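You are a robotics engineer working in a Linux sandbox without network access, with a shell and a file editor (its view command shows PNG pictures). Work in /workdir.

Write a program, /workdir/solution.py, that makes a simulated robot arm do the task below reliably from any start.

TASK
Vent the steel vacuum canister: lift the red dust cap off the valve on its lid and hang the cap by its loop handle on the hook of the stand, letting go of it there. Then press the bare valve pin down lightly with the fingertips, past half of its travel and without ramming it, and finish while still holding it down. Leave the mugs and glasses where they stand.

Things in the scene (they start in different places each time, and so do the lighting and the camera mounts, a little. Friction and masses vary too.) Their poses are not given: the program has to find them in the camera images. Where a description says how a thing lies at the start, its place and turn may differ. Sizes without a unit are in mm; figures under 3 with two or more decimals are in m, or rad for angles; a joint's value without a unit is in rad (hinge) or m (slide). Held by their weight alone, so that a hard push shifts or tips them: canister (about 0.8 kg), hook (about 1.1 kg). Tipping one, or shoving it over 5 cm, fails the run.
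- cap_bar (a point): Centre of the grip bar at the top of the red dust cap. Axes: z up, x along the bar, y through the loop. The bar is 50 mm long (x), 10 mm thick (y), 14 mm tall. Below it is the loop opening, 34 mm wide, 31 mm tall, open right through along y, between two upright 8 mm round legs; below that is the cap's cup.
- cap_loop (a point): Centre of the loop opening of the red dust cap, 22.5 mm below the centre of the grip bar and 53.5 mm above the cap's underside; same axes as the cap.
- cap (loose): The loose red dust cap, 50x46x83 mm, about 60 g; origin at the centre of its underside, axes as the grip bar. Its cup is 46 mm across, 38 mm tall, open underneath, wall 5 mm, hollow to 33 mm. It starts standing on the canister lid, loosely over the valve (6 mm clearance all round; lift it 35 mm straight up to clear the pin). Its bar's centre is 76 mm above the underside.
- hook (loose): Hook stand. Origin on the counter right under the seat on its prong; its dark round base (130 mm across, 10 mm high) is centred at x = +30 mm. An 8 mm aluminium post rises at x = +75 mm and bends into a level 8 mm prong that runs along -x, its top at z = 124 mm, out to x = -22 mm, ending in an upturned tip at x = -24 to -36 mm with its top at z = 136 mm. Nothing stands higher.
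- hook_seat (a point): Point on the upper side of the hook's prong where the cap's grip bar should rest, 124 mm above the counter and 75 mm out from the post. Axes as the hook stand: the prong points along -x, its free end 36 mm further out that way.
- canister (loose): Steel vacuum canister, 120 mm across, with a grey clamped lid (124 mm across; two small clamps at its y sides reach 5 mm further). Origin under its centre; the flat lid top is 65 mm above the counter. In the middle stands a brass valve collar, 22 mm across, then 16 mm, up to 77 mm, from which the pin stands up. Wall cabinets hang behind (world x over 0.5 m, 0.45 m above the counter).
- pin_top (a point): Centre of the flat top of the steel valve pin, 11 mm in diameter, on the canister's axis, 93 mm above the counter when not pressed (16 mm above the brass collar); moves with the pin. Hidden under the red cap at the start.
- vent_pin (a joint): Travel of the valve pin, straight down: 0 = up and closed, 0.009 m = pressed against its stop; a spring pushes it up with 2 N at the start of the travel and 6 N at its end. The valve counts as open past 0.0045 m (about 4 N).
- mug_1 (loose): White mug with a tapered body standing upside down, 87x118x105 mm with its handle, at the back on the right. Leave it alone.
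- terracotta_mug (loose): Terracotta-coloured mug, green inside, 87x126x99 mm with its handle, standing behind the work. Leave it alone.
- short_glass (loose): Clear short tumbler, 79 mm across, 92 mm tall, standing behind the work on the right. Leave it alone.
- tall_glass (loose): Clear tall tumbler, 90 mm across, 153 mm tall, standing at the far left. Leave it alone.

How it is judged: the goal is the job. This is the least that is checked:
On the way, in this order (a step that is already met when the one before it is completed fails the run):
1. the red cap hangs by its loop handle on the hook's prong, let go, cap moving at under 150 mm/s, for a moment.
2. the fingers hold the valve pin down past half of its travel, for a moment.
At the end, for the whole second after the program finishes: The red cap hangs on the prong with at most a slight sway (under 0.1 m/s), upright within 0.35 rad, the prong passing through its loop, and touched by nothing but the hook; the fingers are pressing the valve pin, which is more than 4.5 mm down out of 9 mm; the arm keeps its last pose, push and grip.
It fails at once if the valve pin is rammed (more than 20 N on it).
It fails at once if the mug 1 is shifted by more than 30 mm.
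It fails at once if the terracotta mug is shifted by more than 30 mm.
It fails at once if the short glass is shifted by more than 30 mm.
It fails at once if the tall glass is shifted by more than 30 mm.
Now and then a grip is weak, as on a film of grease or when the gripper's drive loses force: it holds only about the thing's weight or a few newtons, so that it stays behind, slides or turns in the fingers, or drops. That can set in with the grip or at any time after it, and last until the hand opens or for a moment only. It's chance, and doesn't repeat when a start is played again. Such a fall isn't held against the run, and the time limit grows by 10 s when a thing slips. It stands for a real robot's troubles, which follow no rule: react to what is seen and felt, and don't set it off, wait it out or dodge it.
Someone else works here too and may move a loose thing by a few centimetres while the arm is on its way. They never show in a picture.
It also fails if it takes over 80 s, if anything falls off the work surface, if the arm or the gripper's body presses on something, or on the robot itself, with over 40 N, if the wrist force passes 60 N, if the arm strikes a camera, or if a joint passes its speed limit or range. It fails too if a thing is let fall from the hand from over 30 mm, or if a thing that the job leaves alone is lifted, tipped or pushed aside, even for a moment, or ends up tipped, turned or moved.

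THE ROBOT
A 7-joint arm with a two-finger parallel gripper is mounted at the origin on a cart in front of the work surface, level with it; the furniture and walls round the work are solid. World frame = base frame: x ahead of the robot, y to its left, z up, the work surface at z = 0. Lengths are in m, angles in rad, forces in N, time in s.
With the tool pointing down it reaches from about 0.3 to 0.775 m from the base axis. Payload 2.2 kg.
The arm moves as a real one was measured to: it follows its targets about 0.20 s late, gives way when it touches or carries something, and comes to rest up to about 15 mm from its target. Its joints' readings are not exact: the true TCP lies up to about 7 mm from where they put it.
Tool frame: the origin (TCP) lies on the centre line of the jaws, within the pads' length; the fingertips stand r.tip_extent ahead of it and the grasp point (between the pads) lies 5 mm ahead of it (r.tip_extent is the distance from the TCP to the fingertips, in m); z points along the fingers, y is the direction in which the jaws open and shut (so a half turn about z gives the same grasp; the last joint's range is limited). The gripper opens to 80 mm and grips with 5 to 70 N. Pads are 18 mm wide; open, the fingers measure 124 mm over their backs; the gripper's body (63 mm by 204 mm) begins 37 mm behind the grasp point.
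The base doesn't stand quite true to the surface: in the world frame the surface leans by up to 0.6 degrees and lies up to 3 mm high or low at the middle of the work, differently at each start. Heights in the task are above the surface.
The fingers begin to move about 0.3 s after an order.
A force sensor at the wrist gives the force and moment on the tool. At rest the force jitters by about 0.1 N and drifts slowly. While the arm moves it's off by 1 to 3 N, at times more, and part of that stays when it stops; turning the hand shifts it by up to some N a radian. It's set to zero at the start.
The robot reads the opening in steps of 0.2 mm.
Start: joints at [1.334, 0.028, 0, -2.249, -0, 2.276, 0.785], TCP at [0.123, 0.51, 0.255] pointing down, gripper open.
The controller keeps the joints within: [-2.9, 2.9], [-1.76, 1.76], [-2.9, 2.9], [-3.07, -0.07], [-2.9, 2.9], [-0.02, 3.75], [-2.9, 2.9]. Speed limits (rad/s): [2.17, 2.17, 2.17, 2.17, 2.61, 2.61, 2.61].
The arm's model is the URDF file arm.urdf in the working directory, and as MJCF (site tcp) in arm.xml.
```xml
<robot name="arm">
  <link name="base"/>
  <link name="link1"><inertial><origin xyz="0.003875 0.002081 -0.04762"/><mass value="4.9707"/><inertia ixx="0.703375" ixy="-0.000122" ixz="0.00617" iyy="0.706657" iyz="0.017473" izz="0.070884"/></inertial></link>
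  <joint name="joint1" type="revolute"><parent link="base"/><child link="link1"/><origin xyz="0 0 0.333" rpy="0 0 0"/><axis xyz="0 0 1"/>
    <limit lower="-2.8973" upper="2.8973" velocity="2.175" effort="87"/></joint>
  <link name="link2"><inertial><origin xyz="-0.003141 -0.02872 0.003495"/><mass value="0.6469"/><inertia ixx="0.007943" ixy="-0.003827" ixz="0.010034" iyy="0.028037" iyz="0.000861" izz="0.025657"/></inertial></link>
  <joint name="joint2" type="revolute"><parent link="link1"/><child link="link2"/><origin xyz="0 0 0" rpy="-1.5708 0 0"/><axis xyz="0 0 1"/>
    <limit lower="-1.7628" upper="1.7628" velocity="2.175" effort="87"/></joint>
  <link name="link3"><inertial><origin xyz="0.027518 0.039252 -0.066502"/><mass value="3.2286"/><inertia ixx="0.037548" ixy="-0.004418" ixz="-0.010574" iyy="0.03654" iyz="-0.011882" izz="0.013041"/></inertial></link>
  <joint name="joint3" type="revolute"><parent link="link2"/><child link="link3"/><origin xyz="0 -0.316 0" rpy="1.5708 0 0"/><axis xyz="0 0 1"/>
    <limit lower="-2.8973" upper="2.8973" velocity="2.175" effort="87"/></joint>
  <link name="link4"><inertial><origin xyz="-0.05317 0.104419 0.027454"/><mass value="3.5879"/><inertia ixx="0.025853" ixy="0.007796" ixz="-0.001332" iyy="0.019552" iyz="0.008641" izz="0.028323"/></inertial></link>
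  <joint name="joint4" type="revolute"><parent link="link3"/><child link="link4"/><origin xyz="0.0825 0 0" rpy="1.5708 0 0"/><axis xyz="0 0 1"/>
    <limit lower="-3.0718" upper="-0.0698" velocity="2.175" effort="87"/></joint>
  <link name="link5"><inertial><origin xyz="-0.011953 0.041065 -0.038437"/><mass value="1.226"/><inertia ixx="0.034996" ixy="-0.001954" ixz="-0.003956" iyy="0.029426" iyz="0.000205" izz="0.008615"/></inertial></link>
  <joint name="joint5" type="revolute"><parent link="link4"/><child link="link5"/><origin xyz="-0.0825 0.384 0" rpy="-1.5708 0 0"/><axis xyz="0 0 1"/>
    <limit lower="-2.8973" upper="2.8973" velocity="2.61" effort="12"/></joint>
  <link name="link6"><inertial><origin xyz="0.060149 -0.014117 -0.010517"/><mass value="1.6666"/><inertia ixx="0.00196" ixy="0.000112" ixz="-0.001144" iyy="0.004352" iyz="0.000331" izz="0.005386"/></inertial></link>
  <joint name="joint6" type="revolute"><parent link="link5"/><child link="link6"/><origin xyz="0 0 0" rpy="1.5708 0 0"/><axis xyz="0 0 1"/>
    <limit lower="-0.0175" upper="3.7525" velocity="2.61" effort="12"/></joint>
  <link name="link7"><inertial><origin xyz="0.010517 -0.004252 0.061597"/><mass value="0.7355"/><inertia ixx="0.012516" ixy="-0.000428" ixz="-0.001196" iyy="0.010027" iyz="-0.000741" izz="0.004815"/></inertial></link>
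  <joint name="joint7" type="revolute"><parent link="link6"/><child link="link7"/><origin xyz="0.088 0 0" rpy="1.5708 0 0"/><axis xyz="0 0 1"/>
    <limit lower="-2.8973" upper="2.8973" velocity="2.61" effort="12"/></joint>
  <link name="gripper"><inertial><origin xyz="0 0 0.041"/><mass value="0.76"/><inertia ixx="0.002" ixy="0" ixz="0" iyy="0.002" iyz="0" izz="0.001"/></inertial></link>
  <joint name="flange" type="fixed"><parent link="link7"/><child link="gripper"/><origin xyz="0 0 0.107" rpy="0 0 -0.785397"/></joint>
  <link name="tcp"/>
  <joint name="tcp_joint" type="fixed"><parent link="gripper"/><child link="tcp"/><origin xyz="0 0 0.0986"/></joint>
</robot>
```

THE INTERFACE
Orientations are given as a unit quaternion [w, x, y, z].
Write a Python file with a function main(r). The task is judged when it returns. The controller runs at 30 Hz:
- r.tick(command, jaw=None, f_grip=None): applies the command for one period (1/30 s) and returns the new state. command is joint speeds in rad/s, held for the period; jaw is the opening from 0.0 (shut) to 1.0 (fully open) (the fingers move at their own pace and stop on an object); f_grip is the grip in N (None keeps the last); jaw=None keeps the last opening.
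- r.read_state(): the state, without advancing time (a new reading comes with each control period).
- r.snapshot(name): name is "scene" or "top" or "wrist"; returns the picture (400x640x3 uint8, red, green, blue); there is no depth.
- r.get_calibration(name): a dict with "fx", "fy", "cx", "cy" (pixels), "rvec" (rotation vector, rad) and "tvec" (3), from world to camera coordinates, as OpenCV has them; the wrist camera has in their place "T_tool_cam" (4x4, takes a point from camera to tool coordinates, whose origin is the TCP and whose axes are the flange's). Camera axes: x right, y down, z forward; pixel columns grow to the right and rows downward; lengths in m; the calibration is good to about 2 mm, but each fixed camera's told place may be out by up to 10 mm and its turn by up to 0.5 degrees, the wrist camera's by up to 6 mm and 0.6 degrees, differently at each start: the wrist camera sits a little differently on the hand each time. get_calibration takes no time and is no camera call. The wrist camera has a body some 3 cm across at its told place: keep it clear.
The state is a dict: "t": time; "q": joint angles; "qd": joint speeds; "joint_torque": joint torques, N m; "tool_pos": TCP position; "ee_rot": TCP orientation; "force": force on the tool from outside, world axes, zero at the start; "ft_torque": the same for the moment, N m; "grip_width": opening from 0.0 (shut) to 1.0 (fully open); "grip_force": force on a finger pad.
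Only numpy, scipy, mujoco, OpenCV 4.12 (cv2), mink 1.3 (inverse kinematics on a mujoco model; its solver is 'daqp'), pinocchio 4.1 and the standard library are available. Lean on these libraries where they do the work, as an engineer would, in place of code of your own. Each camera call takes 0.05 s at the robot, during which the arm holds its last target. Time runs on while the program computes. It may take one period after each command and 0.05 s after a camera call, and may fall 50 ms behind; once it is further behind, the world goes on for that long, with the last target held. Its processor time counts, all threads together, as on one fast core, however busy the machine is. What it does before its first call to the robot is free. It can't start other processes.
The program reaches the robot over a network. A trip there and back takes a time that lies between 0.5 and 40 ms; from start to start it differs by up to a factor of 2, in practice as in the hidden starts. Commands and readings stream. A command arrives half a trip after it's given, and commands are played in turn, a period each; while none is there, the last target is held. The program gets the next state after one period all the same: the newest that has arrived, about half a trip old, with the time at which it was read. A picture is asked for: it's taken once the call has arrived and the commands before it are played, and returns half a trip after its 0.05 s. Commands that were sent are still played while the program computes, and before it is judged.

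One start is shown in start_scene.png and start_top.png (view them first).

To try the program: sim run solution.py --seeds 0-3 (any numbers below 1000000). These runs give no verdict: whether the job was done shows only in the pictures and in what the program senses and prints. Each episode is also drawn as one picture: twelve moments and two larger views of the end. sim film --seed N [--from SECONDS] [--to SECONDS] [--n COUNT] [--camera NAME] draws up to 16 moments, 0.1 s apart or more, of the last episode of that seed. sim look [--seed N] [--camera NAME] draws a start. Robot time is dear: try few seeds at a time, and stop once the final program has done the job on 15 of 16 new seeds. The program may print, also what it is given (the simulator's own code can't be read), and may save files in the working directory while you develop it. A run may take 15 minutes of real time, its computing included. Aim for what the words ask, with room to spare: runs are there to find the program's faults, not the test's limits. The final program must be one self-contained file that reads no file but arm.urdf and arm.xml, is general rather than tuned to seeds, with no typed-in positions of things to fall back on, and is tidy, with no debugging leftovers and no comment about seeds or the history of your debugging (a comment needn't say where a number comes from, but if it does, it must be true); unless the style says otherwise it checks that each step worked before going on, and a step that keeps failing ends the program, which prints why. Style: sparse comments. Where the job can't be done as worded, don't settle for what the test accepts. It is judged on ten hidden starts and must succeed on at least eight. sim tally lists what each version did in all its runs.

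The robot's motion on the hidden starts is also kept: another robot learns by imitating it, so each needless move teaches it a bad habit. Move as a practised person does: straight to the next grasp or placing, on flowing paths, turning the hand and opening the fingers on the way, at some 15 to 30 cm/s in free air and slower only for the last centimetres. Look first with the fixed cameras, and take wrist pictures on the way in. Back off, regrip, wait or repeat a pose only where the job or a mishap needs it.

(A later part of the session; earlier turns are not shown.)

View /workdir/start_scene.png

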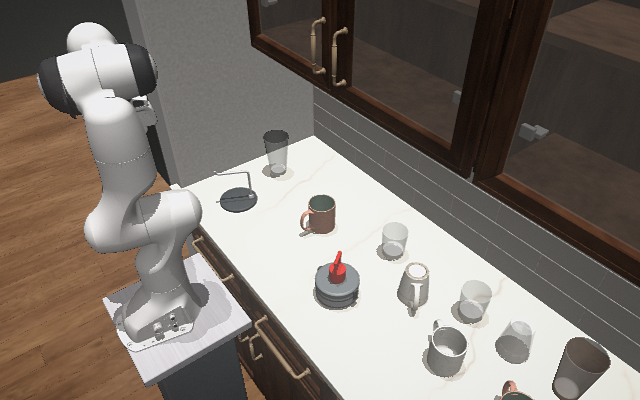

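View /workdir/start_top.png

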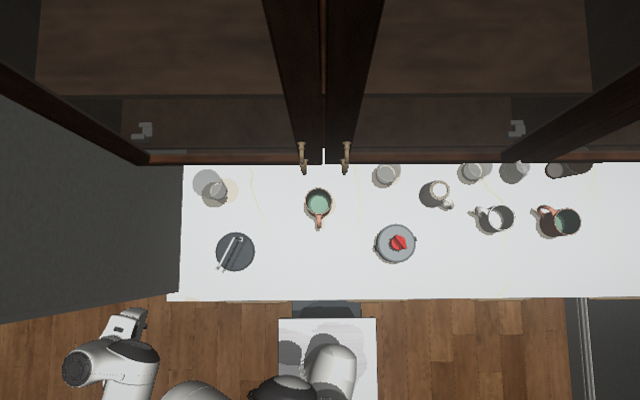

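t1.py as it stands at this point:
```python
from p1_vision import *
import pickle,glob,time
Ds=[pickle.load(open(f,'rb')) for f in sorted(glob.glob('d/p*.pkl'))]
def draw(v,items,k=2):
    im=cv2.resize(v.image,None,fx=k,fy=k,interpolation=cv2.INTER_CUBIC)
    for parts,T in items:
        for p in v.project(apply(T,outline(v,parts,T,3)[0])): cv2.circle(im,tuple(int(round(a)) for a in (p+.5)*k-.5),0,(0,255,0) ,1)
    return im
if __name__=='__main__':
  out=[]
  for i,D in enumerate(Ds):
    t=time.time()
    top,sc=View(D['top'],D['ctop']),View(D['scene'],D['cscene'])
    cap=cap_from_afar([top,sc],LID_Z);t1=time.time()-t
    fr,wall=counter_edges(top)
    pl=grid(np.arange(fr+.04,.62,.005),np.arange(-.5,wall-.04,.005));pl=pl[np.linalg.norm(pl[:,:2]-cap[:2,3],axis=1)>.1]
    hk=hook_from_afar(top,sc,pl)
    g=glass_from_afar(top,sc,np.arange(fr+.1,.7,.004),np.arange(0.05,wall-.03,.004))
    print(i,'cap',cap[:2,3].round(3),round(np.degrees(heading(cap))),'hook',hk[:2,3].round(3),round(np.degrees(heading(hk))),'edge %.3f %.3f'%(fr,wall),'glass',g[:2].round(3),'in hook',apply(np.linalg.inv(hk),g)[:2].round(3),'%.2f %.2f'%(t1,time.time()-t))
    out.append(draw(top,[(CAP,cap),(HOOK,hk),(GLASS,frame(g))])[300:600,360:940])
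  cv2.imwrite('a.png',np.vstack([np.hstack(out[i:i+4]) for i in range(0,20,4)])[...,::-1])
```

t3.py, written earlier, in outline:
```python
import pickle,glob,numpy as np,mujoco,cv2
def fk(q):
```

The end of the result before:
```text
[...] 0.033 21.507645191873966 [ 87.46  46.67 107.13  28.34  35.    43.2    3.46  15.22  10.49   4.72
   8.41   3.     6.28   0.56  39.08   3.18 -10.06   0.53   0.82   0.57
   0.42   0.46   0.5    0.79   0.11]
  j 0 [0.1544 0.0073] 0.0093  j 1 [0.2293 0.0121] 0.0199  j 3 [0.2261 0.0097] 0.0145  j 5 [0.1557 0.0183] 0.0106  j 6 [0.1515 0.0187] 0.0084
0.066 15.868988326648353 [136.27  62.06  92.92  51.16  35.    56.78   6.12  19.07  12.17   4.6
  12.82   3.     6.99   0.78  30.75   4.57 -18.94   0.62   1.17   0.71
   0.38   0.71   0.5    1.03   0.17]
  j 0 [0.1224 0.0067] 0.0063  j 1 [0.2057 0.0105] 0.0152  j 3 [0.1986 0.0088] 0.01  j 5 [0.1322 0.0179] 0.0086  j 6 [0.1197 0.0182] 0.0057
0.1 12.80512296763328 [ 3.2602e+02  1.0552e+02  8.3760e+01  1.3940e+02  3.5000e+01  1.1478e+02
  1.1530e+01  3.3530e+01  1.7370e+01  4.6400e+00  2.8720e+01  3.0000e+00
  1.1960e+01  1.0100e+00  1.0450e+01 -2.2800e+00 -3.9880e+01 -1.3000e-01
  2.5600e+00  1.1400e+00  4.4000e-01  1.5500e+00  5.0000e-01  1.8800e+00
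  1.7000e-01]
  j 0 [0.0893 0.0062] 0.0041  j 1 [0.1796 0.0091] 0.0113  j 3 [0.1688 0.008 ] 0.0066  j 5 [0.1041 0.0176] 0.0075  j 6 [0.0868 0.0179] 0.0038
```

```bash
cd /workdir; cat > t4.py <<'E'
from t1 import *
def pad_edges(v,half,P):
    A,B,C,Dd=P
    pts=[];nrm=[]
    for s in (1,-1):
        c=np.array([B,A,C,Dd])+(0,half,0);c[:,1]*=s
        for a,b in zip(c,c[1:]):
            t=np.diff(v.project(np.array([a,b])),axis=0)[0];n=s*np.array([t[1],-t[0]])/np.linalg.norm(t)
            pts.append(np.linspace(a,b,14)[2:-2]);nrm.append(np.tile(n,(10,1)))
    return np.vstack(pts),np.vstack(nrm),np.ones(60)
P=np.array([[.009,.0109,.0136],[.009,0.0005,.0136],[.009,.0109,-.0004],[-.003,.0115,-.001]])
P[3]=[.009,.0075,-.008]
out=[];S=[]
for i,D in enumerate(Ds):
    v=View(D['wrist'],D['cwrist'],D['cwrist']['T_tool_cam'])
    e=pad_edges(v,.04,P);o=np.arange(-.009,.0091,.001);sh=grid(o,o,o)
    e2=[a.reshape(2,3,10,*a.shape[1:])[:,:2].reshape(40,*a.shape[1:]) for a in e]
    sc=agreement(v,slopes(v.light,1.5,.05),e2,np.eye(4),sh);T=frame(sh[sc.argmax()])
    T,f=refine(v,v.light,lambda T:e2,T,[.004]*3+[1e-9,1e-9,.01],(4,3,2,2))
    S.append(T[:3,3]*1e3);print(i,(T[:3,3]*1e3).round(1),round(np.degrees(heading(T)),2),f,sc.max().round(2))
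    im=cv2.resize(v.image,None,fx=3,fy=3,interpolation=cv2.INTER_CUBIC)
    for p in v.project(apply(T,e[0])):cv2.circle(im,tuple(int(round(a)) for a in (p+.5)*3-.5),1,(0,255,0),1)
    out.append(np.hstack([im[840:,240:660],im[840:,1220:1640]]))
print(np.mean(S,0),np.std(S,0),np.min(S,0),np.max(S,0))
cv2.imwrite('a.png',np.vstack([np.hstack(out[i:i+2]) for i in range(0,8,2)])[...,::-1])
E
python t4.py
```

View /workdir/a.png

```text
0 [-7.3  0.9 -0.2] 0.56 1.0 0.7
1 [-1.9  0.5 -3.1] -0.06 1.0 0.74
2 [-4.9 -3.9 -1.8] -0.21 1.0 0.73
3 [-5.7  2.4 -2.6] -0.41 1.0 0.68
4 [ 4.7  4.  -1.9] 0.33 1.0 0.75
5 [-2.   0.4  4.1] -0.28 1.0 0.69
6 [-2.2  2.2 -4.9] -0.06 1.0 0.77
7 [ 1.   4.9 -6.3] 0.07 1.0 0.72
8 [ 1.2  0.9 -6.2] -0.2 1.0 0.75
9 [-4.  -2.1 -2. ] 0.63 1.0 0.71
10 [-6.7 -3.6  2. ] -0.25 1.0 0.71
11 [-7.7  1.8  1.1] 0.42 1.0 0.67
12 [-0.2 -0.1 -4.2] 0.13 1.0 0.76
13 [-2.7  3.2 -3.2] 0.4 1.0 0.72
14 [-5.3  1.7 -1.8] -0.14 1.0 0.7
15 [-0.9 -5.2 -4.3] 0.06 1.0 0.7
16 [-5.3 -0.9 -4.2] 0.29 1.0 0.65
17 [ 1.4 -0.9 -4.1] 0.65 1.0 0.69
18 [-5.7  1.1 -5. ] 0.38 1.0 0.73
19 [-4.5 -3.  -0.7] 0.56 1.0 0.72
[-2.94161437  0.22647252 -2.45645424] [3.26684702 2.64368567 2.64831866] [-7.73589278 -5.2306006  -6.27438505] [4.72518617 4.92652866 4.12312558]
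```

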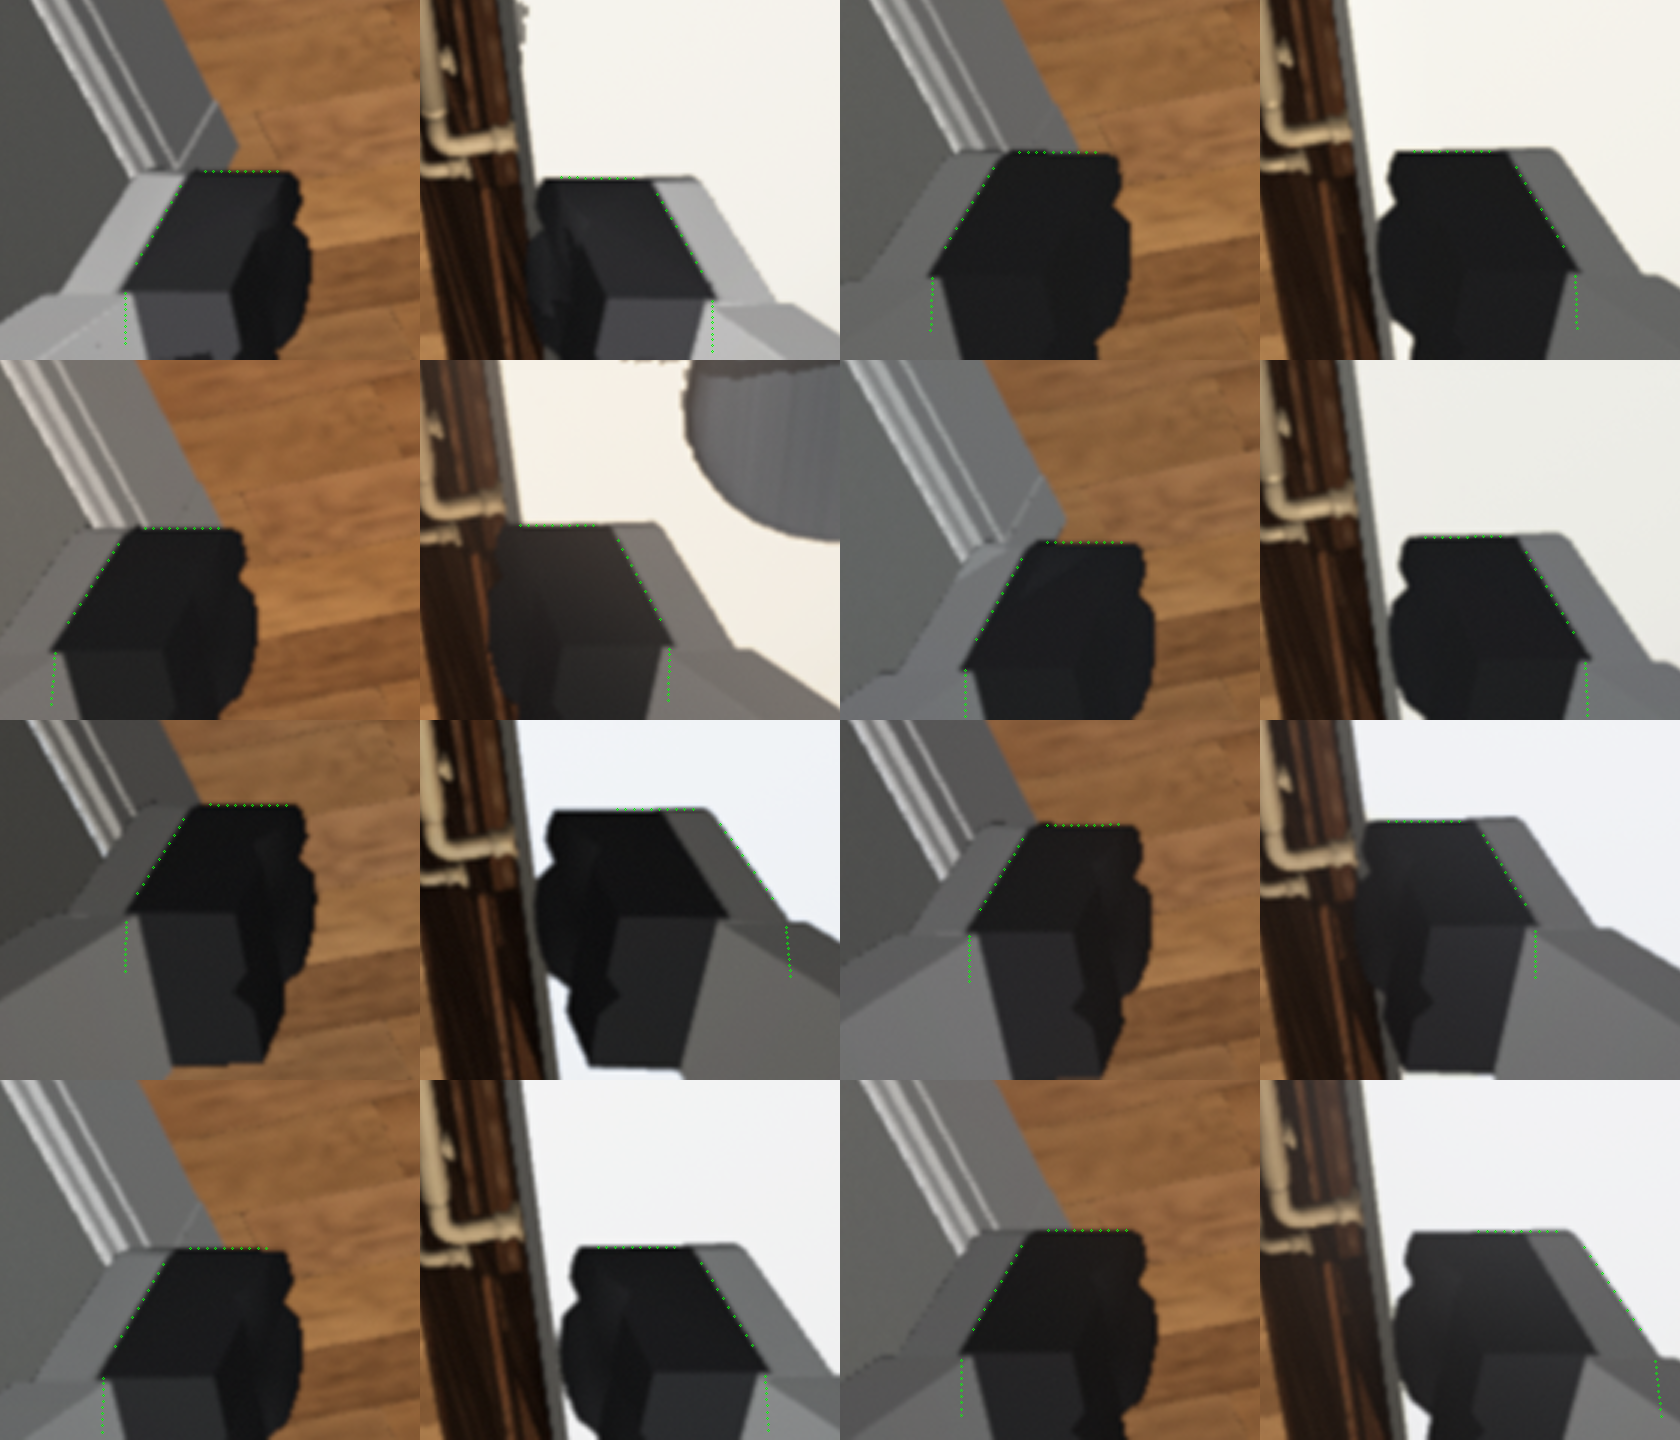

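```bash
cd /workdir; cat > p2_wrist.py <<'E'


PAD_EDGES = np.array([[(0.00875, 0.0018, 0.0136), (0.00875, 0.0092, 0.0136)],
                      [(0.00875, 0.0109, 0.012), (0.00875, 0.0109, 0.0012)],
                      [(0.007, 0.0099, -0.0004), (0.0, 0.0099, -0.0004)]])


def wrist_mount(image, calibration, opening):
    """The wrist camera's pose on the hand, corrected until the black pads appear where they are."""
    view = View(image, calibration, calibration["T_tool_cam"])
    points, normals = [], []
    for side in (1, -1):
        for ends in (PAD_EDGES + (0, opening / 2, 0)) * (1, side, 1):
            du, dv = np.diff(view.project(ends), axis=0)[0]
            points.append(np.linspace(*ends, 10))
            normals.append(np.tile(side * np.array([dv, -du]) / np.hypot(du, dv), (10, 1)))
    edges = np.vstack(points), np.vstack(normals), np.ones(60)
    offsets = np.arange(-0.011, 0.0111, 0.001)
    shifts = grid(offsets, offsets, offsets)
    score = agreement(view, slopes(view.light, 1.5, 0.05), edges, np.eye(4), shifts)
    score -= 0.3 * sample(view.light, view.project(edges[0] + shifts[:, None]) - 3 * edges[1]).mean(1)
    error, fit = refine(view, view.light, lambda _: edges, frame(shifts[score.argmax()]),
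                        (0.004, 0.004, 0.004, 0, 0, 0.01), (4, 3, 2, 2))
    if fit < 0.5:
        raise Failure("the wrist camera does not show the finger pads")
    return np.linalg.inv(error) @ view.pose
E
cat > t4.py <<'E'
from t1 import *
from t3 import Es,fk
exec(open('p2_wrist.py').read())
S=[]
for D in Ds:
    M=wrist_mount(D['wrist'],D['cwrist'],.08*D['s']['grip_width']);S.append((M-D['cwrist']['T_tool_cam'])[:3,3]*1e3)
print(np.round(S,1).tolist());print(np.mean(S,0),np.std(S,0),np.min(S,0),np.max(S,0))
out=[]
for D in Es:
  for i in (0,3,5,9,12):
    im,a,b,_=D['pics'][i];print(i,b['grip_width']*80,((wrist_mount(im,D['cwrist'],.08*b['grip_width'])-D['cwrist']['T_tool_cam'])[:3,3]*1e3).round(2))
  M=wrist_mount(D['pics'][0][0],D['cwrist'],.08)
  for i in range(1,13):
    im,a,b,_=D['pics'][i]
    for w in ((0,.5,1) if abs(a['qd']).max()>.02 else (0,)):
      v=View(im,D['cwrist'],fk(a['q']*(1-w)+b['q']*w)@M);t=time.time()
      if i<7:
        T,s=search(v,slopes(v.unred,3,.1),CAP,turned(D['cap'],np.radians([-12,0,12])),square(.03,.003),10);parts=CAP
        T,f=fit_model(v,v.unred,CAP,T,[.01,.01,.01,0,0,.2])
      else:
        T,s=search(v,slopes(v.light,3,.05),HOOK,turned(D['hk'],np.radians([-4,0,4])),square(.03,.002),10);parts=HOOK
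        T,f=fit_model(v,v.light,HOOK,T,[.01,.01,.01,.005,.005,.2])
      print(i,w,(T[:3,3]*1e3).round(1),round(np.degrees(heading(T)),1),'%.2f %.2f %.3f'%(s,f,time.time()-t))
    if i in (5,10,12):out.append(draw(v,[(parts,T)])[:,350:])
cv2.imwrite('a.png',np.vstack([np.hstack(out[:3]),np.hstack(out[3:])])[...,::-1])
E
python t4.py
```

View /workdir/a.png

```text
[[6.7, -1.3, 1.1], [1.2, -0.3, 3.9], [4.0, 4.2, 2.6], [5.0, -1.8, 3.4], [-1.8, -2.3, -1.8], [1.4, 0.2, -3.6], [1.2, -2.0, 5.9], [1.7, -2.8, 3.0], [1.8, 1.8, 2.8], [3.4, 1.7, 2.8], [5.8, 4.0, -1.3], [7.0, -2.0, -0.1], [-0.6, -0.0, 5.0], [1.7, -3.7, 4.1], [4.3, -1.5, 2.7], [0.1, 5.3, 5.1], [4.9, 0.4, 4.4], [-1.8, 0.5, 4.8], [5.3, -1.6, 5.2], [3.9, 2.8, 1.5]]
[2.7640112  0.07360902 2.57720019] [2.59626881 2.46566686 2.51728437] [-1.84813546 -3.71508551 -3.61477063] [7.00526432 5.30621288 5.85380575]
0 79.90062111801242 [ 4.99 -1.81  3.4 ]
3 79.90062111801242 [ 4.81 -1.79  3.48]
5 79.90062111801242 [ 5.   -1.83  3.41]
9 47.940372670807456 [ 6.35 -2.14  1.65]
12 47.940372670807456 [ 6.45 -2.16  1.65]
1 0 [428.4 172.4  62.4] -3.2 0.39 0.80 0.013
1 0.5 [434.9 168.7  62.5] -3.1 0.40 0.81 0.011
1 1 [441.3 165.   62.6] -3.0 0.42 0.81 0.011
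2 0 [427.5 172.4  61.4] -4.9 0.39 0.77 0.010
2 0.5 [431.9 170.1  61.2] -4.7 0.42 0.77 0.010
2 1 [436.3 167.8  61.1] -4.6 0.38 0.77 0.010
3 0 [425.4 173.1  62.3] -3.7 0.44 0.81 0.010
4 0 [425.4 172.9  62. ] -4.4 0.44 0.77 0.010
4 0.5 [425.6 173.   59.3] -4.4 0.38 0.78 0.010
4 1 [425.8 173.1  56.6] -4.4 0.35 0.79 0.010
5 0 [425.4 172.8  64.1] -4.3 0.37 0.67 0.012
6 0 [425.4 172.7  64.2] -4.4 0.36 0.65 0.013
7 0 [ 392.9 -237.4   -0.5] 16.0 0.54 0.60 0.027
7 0.5 [ 389.1 -243.8   -0.5] 15.2 0.54 0.62 0.026
7 1 [ 384.8 -248.7    1.8] 13.1 0.53 0.70 0.026
8 0 [ 393.7 -236.5    0.9] 15.0 0.36 0.71 0.029
8 0.5 [ 392.  -241.3    1.1] 14.4 0.37 0.71 0.029
8 1 [ 390.2 -246.2    1.3] 13.7 0.36 0.71 0.028
9 0 [ 393.2 -237.3   -2.9] 15.4 0.32 0.97 0.031
10 0 [ 393.1 -237.4   -2.5] 15.2 0.28 0.87 0.037
11 0 [ 393.  -237.3   -2.9] 15.2 0.35 0.80 0.036
11 0.5 [ 395.2 -236.6   -2.6] 15.1 0.35 0.85 0.034
11 1 [ 397.4 -236.    -2.4] 15.1 0.35 0.85 0.034
12 0 [ 392.6 -237.    -3. ] 15.1 0.58 0.79 0.028
0 79.90062111801242 [4.03 4.24 2.6 ]
3 79.90062111801242 [3.98 4.28 2.62]
5 79.90062111801242 [4.02 4.31 2.61]
9 9.58807453416149 [12.42  4.26 -7.01]
12 9.58807453416149 [12.45  4.41 -6.94]
1 0 [ 466.5 -229.6   59.1] 32.9 0.15 0.89 0.012
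1 0.5 [ 468.5 -237.5   61. ] 35.2 0.15 0.88 0.012
1 1 [ 471.  -247.8   60.2] 33.1 0.16 0.89 0.011
2 0 [ 463.3 -228.4   57.4] 34.1 0.33 0.85 0.011
2 0.5 [ 465.6 -234.    57.4] 33.8 0.31 0.85 0.011
2 1 [ 467.9 -239.6   57.3] 33.4 0.32 0.85 0.010
3 0 [ 460.9 -225.6   58.6] 34.5 0.36 0.85 0.011
4 0 [ 460.6 -225.6   58.5] 34.7 0.35 0.83 0.011
4 0.5 [ 460.8 -225.7   55.5] 34.8 0.32 0.83 0.011
4 1 [ 460.9 -225.7   52.6] 35.2 0.29 0.85 0.011
5 0 [ 460.3 -225.4   60.3] 34.9 0.36 0.74 0.012
6 0 [ 460.3 -225.4   60.4] 34.9 0.35 0.72 0.012
7 0 [309.6 312.   -2. ] -8.5 0.08 1.00 0.034
7 0.5 [303.2 318.3  -2.2] -4.0 0.08 1.00 0.034
7 1 [297.2 329.2  -2. ] -8.9 0.08 1.00 0.031
8 0 [306.9 314.   -3.4] -6.2 0.41 0.91 0.025
8 0.5 [304.1 319.6  -3.1] -5.8 0.41 0.90 0.025
8 1 [301.3 325.1  -2.8] -5.4 0.43 0.89 0.024
9 0 [306.3 313.5   1.2] -5.8 0.48 0.69 0.023
10 0 [306.6 313.3   0.8] -5.8 0.46 0.68 0.030
11 0 [306.9 313.9   2.3] -6.5 0.51 0.70 0.028
11 0.5 [309.  313.6   2.6] -6.6 0.54 0.70 0.029
11 1 [311.1 313.3   2.8] -6.6 0.54 0.70 0.028
12 0 [307.2 313.1   1.3] -6.4 0.59 0.67 0.028
```

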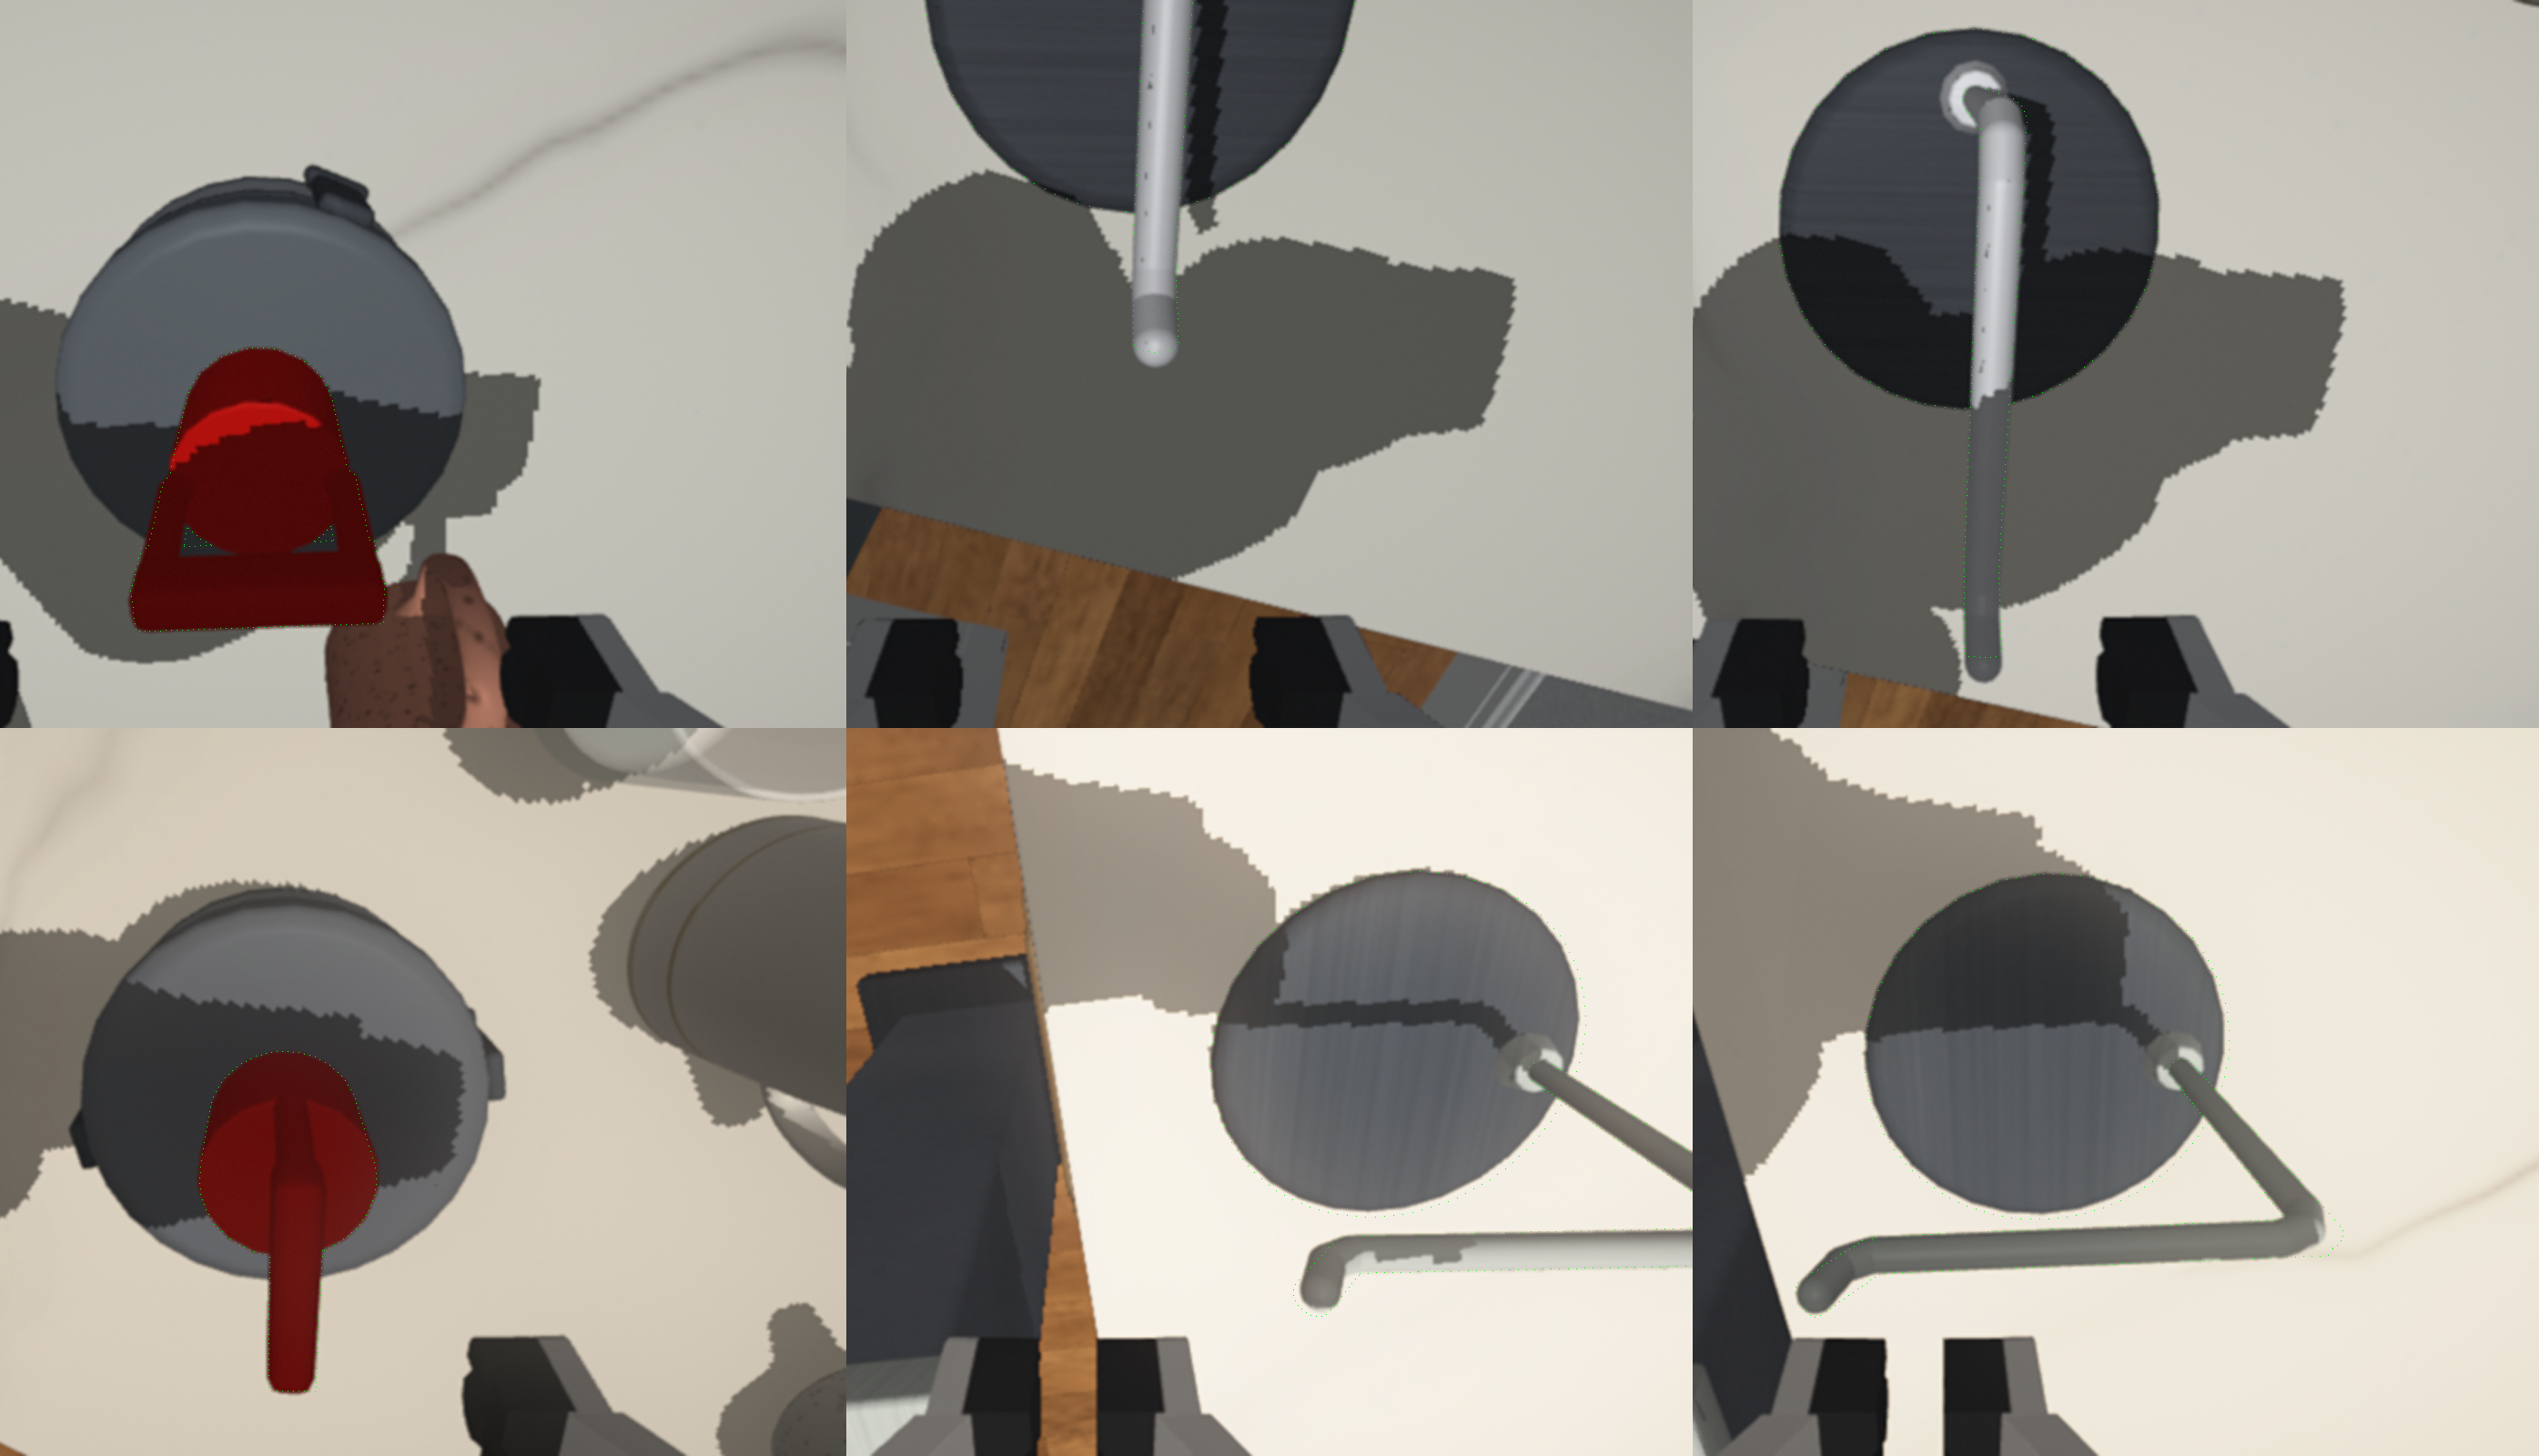

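```bash
cd /workdir; cat > t5.py <<'E'
from t1 import *
from t3 import Es,fk
# straightness of the counter's front edge
for D in Es:
  for i in (1,2,3,5,9,10,12):
    im,a,b,_=D['pics'][i];v=View(im,D['cwrist'],fk(a['q'])@D['cwrist']['T_tool_cam'])
    P=np.c_[np.full(400,.21),np.linspace(-.7,.48,400),np.zeros(400)];px=v.project(P);k=v.shows(px)&(px[:,1]<320)&(apply(v.inverse,P)[:,2]>.05)
    if k.sum()<20:continue
    px=px[k];t=px[-1]-px[0];t/=np.linalg.norm(t);n=np.array([t[1],-t[0]])
    if n@(v.project(P[k][5]+(.01,0,0))-px[5])<0:n=-n
    o,f=edge_offsets(v.light,px,np.tile(n,(len(px),1)),np.ones(len(px)),30);e=px+o[:,None]*n;s=(e-e.mean(0))@t;h=(e-v.centre)@n
    w=f*1.
    for _ in range(20):c=np.polyfit(s,h,2,w=w);r=h-np.polyval(c,s);w=f/(1+r*r)
    print(i,'len %.0f dist %.0f k1 %.3f'%(np.ptp(s),c[2],c[0]*390**2/c[2]),np.median(abs(r)).round(2))
D=Es[1];up=lambda a,k:cv2.resize(a,None,fx=k,fy=k,interpolation=cv2.INTER_CUBIC)
cv2.imwrite('a.png',np.hstack([up(D['pics'][12][0][200:400,200:560],3),up(D['pics'][1][0][150:350,400:600],3)])[...,::-1])
E
python t5.py
```

View /workdir/a.png

```text
1 len 330 dist -96 k1 -0.013 0.07
2 len 333 dist -158 k1 -0.000 0.13
3 len 341 dist -221 k1 -0.008 0.12
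5 len 185 dist -267 k1 -0.026 0.07
9 len 515 dist -73 k1 0.018 0.2
10 len 390 dist -105 k1 0.011 0.32
1 len 385 dist -108 k1 -0.028 0.13
2 len 263 dist -153 k1 -0.004 0.15
3 len 146 dist -193 k1 -0.002 0.04
9 len 318 dist -14 k1 -0.126 0.14
10 len 320 dist -22 k1 -0.206 0.09
12 len 332 dist -119 k1 -0.003 0.13
```

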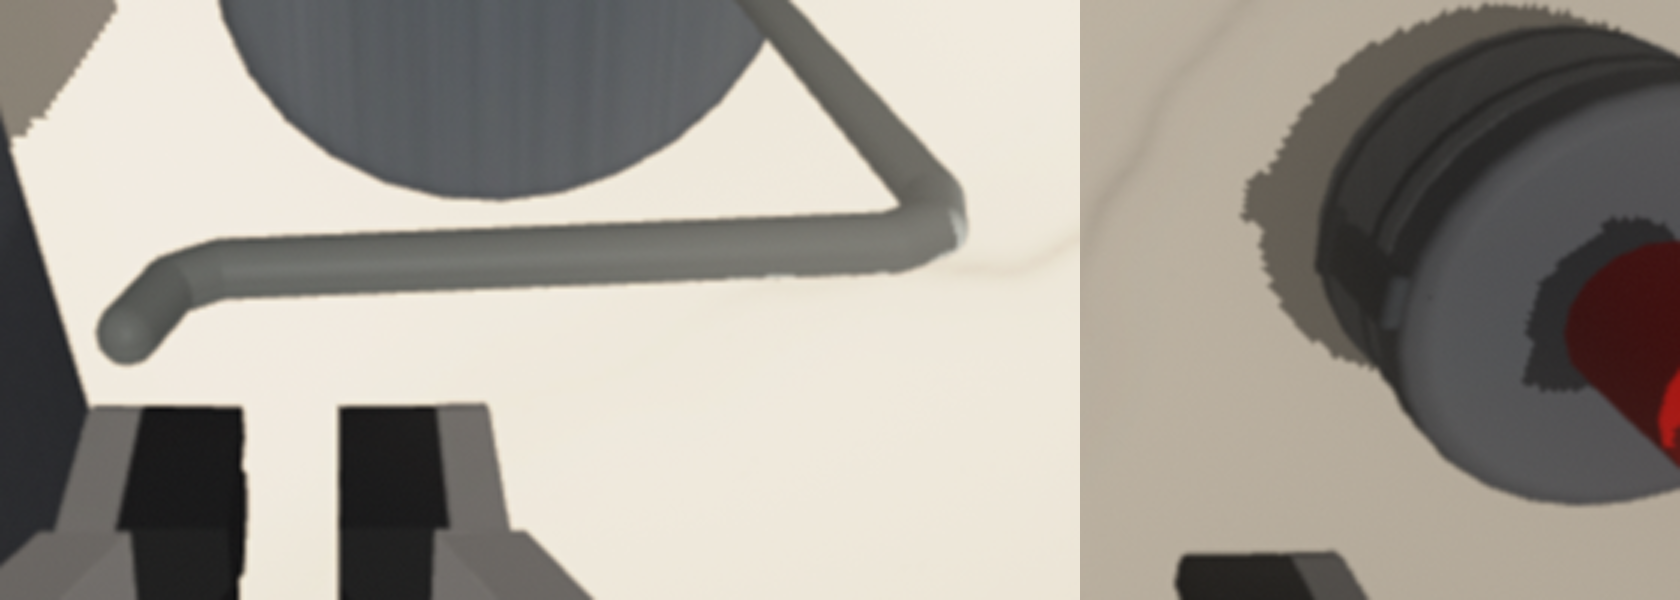

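```bash
cd /workdir; python - <<'E'
s=open('p2_wrist.py').read()
a=s.index('PAD_EDGES =');b=s.index('def wrist_mount')
s=s[:a]+'''# Edges of a pad as the wrist camera sees them (tool frame, y from the pad's face).
PAD_EDGES = np.array([[(0.0094, 0.0015, 0.0073), (0.0094, 0.0072, 0.0073)],
                      [(0.0094, 0.0088, 0.0058), (0.0094, 0.0088, -0.0046)],
                      [(0.0077, 0.0078, -0.0061), (0.001, 0.0078, -0.0061)]])


'''+s[b:]
s=s.replace('np.arange(-0.011, 0.0111, 0.001)','np.arange(-0.009, 0.0091, 0.001)')
open('p2_wrist.py','w').write(s)
E
cat > t6.py <<'E'
from t1 import *
from t3 import Es,fk
from scipy.optimize import minimize
exec(open('p2_wrist.py').read())
S=[(wrist_mount(D['wrist'],D['cwrist'],.08*D['s']['grip_width'])-D['cwrist']['T_tool_cam'])[:3,3]*1e3 for D in Ds]
print(np.mean(S,0),np.std(S,0),np.min(S,0),np.max(S,0))
def ball(c,r):
    k=np.arange(80)+.5;z=1-k/40;a=2.39996*k;return np.array(c)+r*1.02*np.c_[np.sqrt(1-z*z)*np.cos(a),np.sqrt(1-z*z)*np.sin(a),z]
def cap(p):
    R,c0,c1,b,lx,lr,bx=p*1e-3
    return [(np.vstack([rod((0,0,0),(0,0,.038),R-c0,R-c1,32),rod((0,0,c0),(0,0,.038-c1),R,n=32)]),0,1),(rod((lx,0,.036),(lx,0,.072),lr),0,1),(rod((-lx,0,.036),(-lx,0,.072),lr),0,1),
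     (np.vstack([box((-bx,bx),(-.005+b,.005-b),(.069+b,.083-b)),box((-bx+b,bx-b),(-.005,.005),(.069+b,.083-b)),box((-bx+b,bx-b),(-.005+b,.005-b),(.069,.083))]),0,1)]
def hook(p):
    R,c,tx,tz,kx,kz,px=p*1e-3
    return [(np.vstack([rod((.03,0,0),(.03,0,.01-c),R,n=64),rod((.03,0,.01-c),(.03,0,.01),R-c,n=64)]),0,1),(rod((px,0,.02),(px,0,.112),.004),1,0),(np.vstack([ball((.066,0,.12),.004),ball((-.018,0,.12),.004)]),1,0),(np.vstack([ball((kx,0,kz),.004),ball((tx,0,tz),.004)]),1,0),
      (np.vstack([ball((px,0,.11),.004),ball((.066,0,.12),.004)]),1,0)]
W={'cap':[],'hook':[]}
for D in Es:
  M=wrist_mount(D['pics'][0][0],D['cwrist'],.08);print(((M-D['cwrist']['T_tool_cam'])[:3,3]*1e3).round(2),((wrist_mount(D['pics'][12][0],D['cwrist'],.08*D['pics'][12][1]['grip_width'])-D['cwrist']['T_tool_cam'])[:3,3]*1e3).round(2))
  for i in (1,2,3,5,8,9,10,12):
    im,a,b,_=D['pics'][i];v=View(im,D['cwrist'],fk(a['q'])@M)
    if i<7:T,s=search(v,slopes(v.unred,3,.1),CAP,[D['cap']],square(.03,.003),10);W['cap'].append([v,v.unred,fit_model(v,v.unred,CAP,T,[.01,.01,.01,0,0,.2])[0]])
    else:T,s=search(v,slopes(v.light,3,.05),HOOK,turned(D['hk'],np.radians([-4,0,4])),square(.03,.002),10);W['hook'].append([v,v.light,fit_model(v,v.light,HOOK,T,[.01,.01,.01,0,0,.2])[0]])
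out=[]
for n,f,p0 in (('cap',cap,[23,.5,1,1.5,21,4,25]),('hook',hook,[64.7,2,-32,132,-25,123,75])):
  def cost(p,show=False):
    parts=f(p);c=0
    for w in W[n]:
      v,ch,T=w;T,fit=fit_model(v,ch,parts,T,[.01,.01,.01,.005,.005,.2],reaches=(4,2))
      P,N,sg=outline(v,parts,T,3);px=v.project(apply(T,P));k=v.shows(px);o,fd=edge_offsets(ch,px[k],N[k],sg[k],4)
      c+=np.mean(np.where(fd,o*o/(1+o*o),1))
      if show:print(n,(T[:3,3]*1e3).round(1),round(np.degrees(heading(T)),1),round(fit,2));w[2]=T;out.append(draw(v,[(parts,T)])[:,350:])
    return c+.002*np.sum((p-p0)**2)
  p0=np.array(p0,float);s=minimize(cost,p0,method='Nelder-Mead',options=dict(maxfev=250,initial_simplex=np.vstack([p0,p0+np.eye(7)*.8])));print(n,s.x.round(2),cost(p0),cost(s.x,True))
cv2.imwrite('a.png',np.vstack([np.hstack([out[i] for i in (3,4,10)]),np.hstack([out[i] for i in (11,14,15)])])[...,::-1])
E
python t6.py
```

```text
[0.09826338 0.04890941 0.06171021] [2.49240872 2.36037454 2.40364311] [-4.29311642 -3.60423453 -5.86847256] [4.16555908 5.00071966 3.21477438]
[ 2.16 -1.71  0.85] [ 2.22 -2.09  0.71]
[1.37 4.02 0.02] [ 1.67  3.71 -0.4 ]
cap [427.2 170.4  67.4] -4.3 0.89
cap [426.5 170.5  66.8] -5.0 0.98
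cap [425.2 171.   67.9] -3.9 0.97
cap [425.2 170.9  69.3] -4.2 0.92
cap [ 464.3 -231.2   62. ] 37.0 0.9
cap [ 461.5 -228.9   62.8] 34.3 0.98
cap [ 458.6 -226.9   62.2] 34.3 0.99
cap [ 458.4 -226.6   64.3] 34.7 0.86
cap [23.04  0.13  0.83  1.87 21.72  3.98 25.25] 1.7595087085631742 1.3392653186854537
hook [ 390.4 -237.8    5.1] 15.0 0.86
hook [ 390.2 -238.2    4.1] 15.3 0.96
hook [ 390.1 -238.5    4.5] 15.3 0.9
hook [ 389.9 -237.8    4.8] 15.2 0.96
hook [305.9 311.6   4.6] -6.5 0.79
hook [305.7 311.6   4.6] -6.3 0.88
hook [305.9 311.3   4.6] -6.2 0.94
hook [306.3 310.6   4.4] -6.3 0.92
hook [ 64.85   4.88 -33.33 131.03 -24.42 121.44  75.15] 1.940216147833922 1.4065433700847374
```

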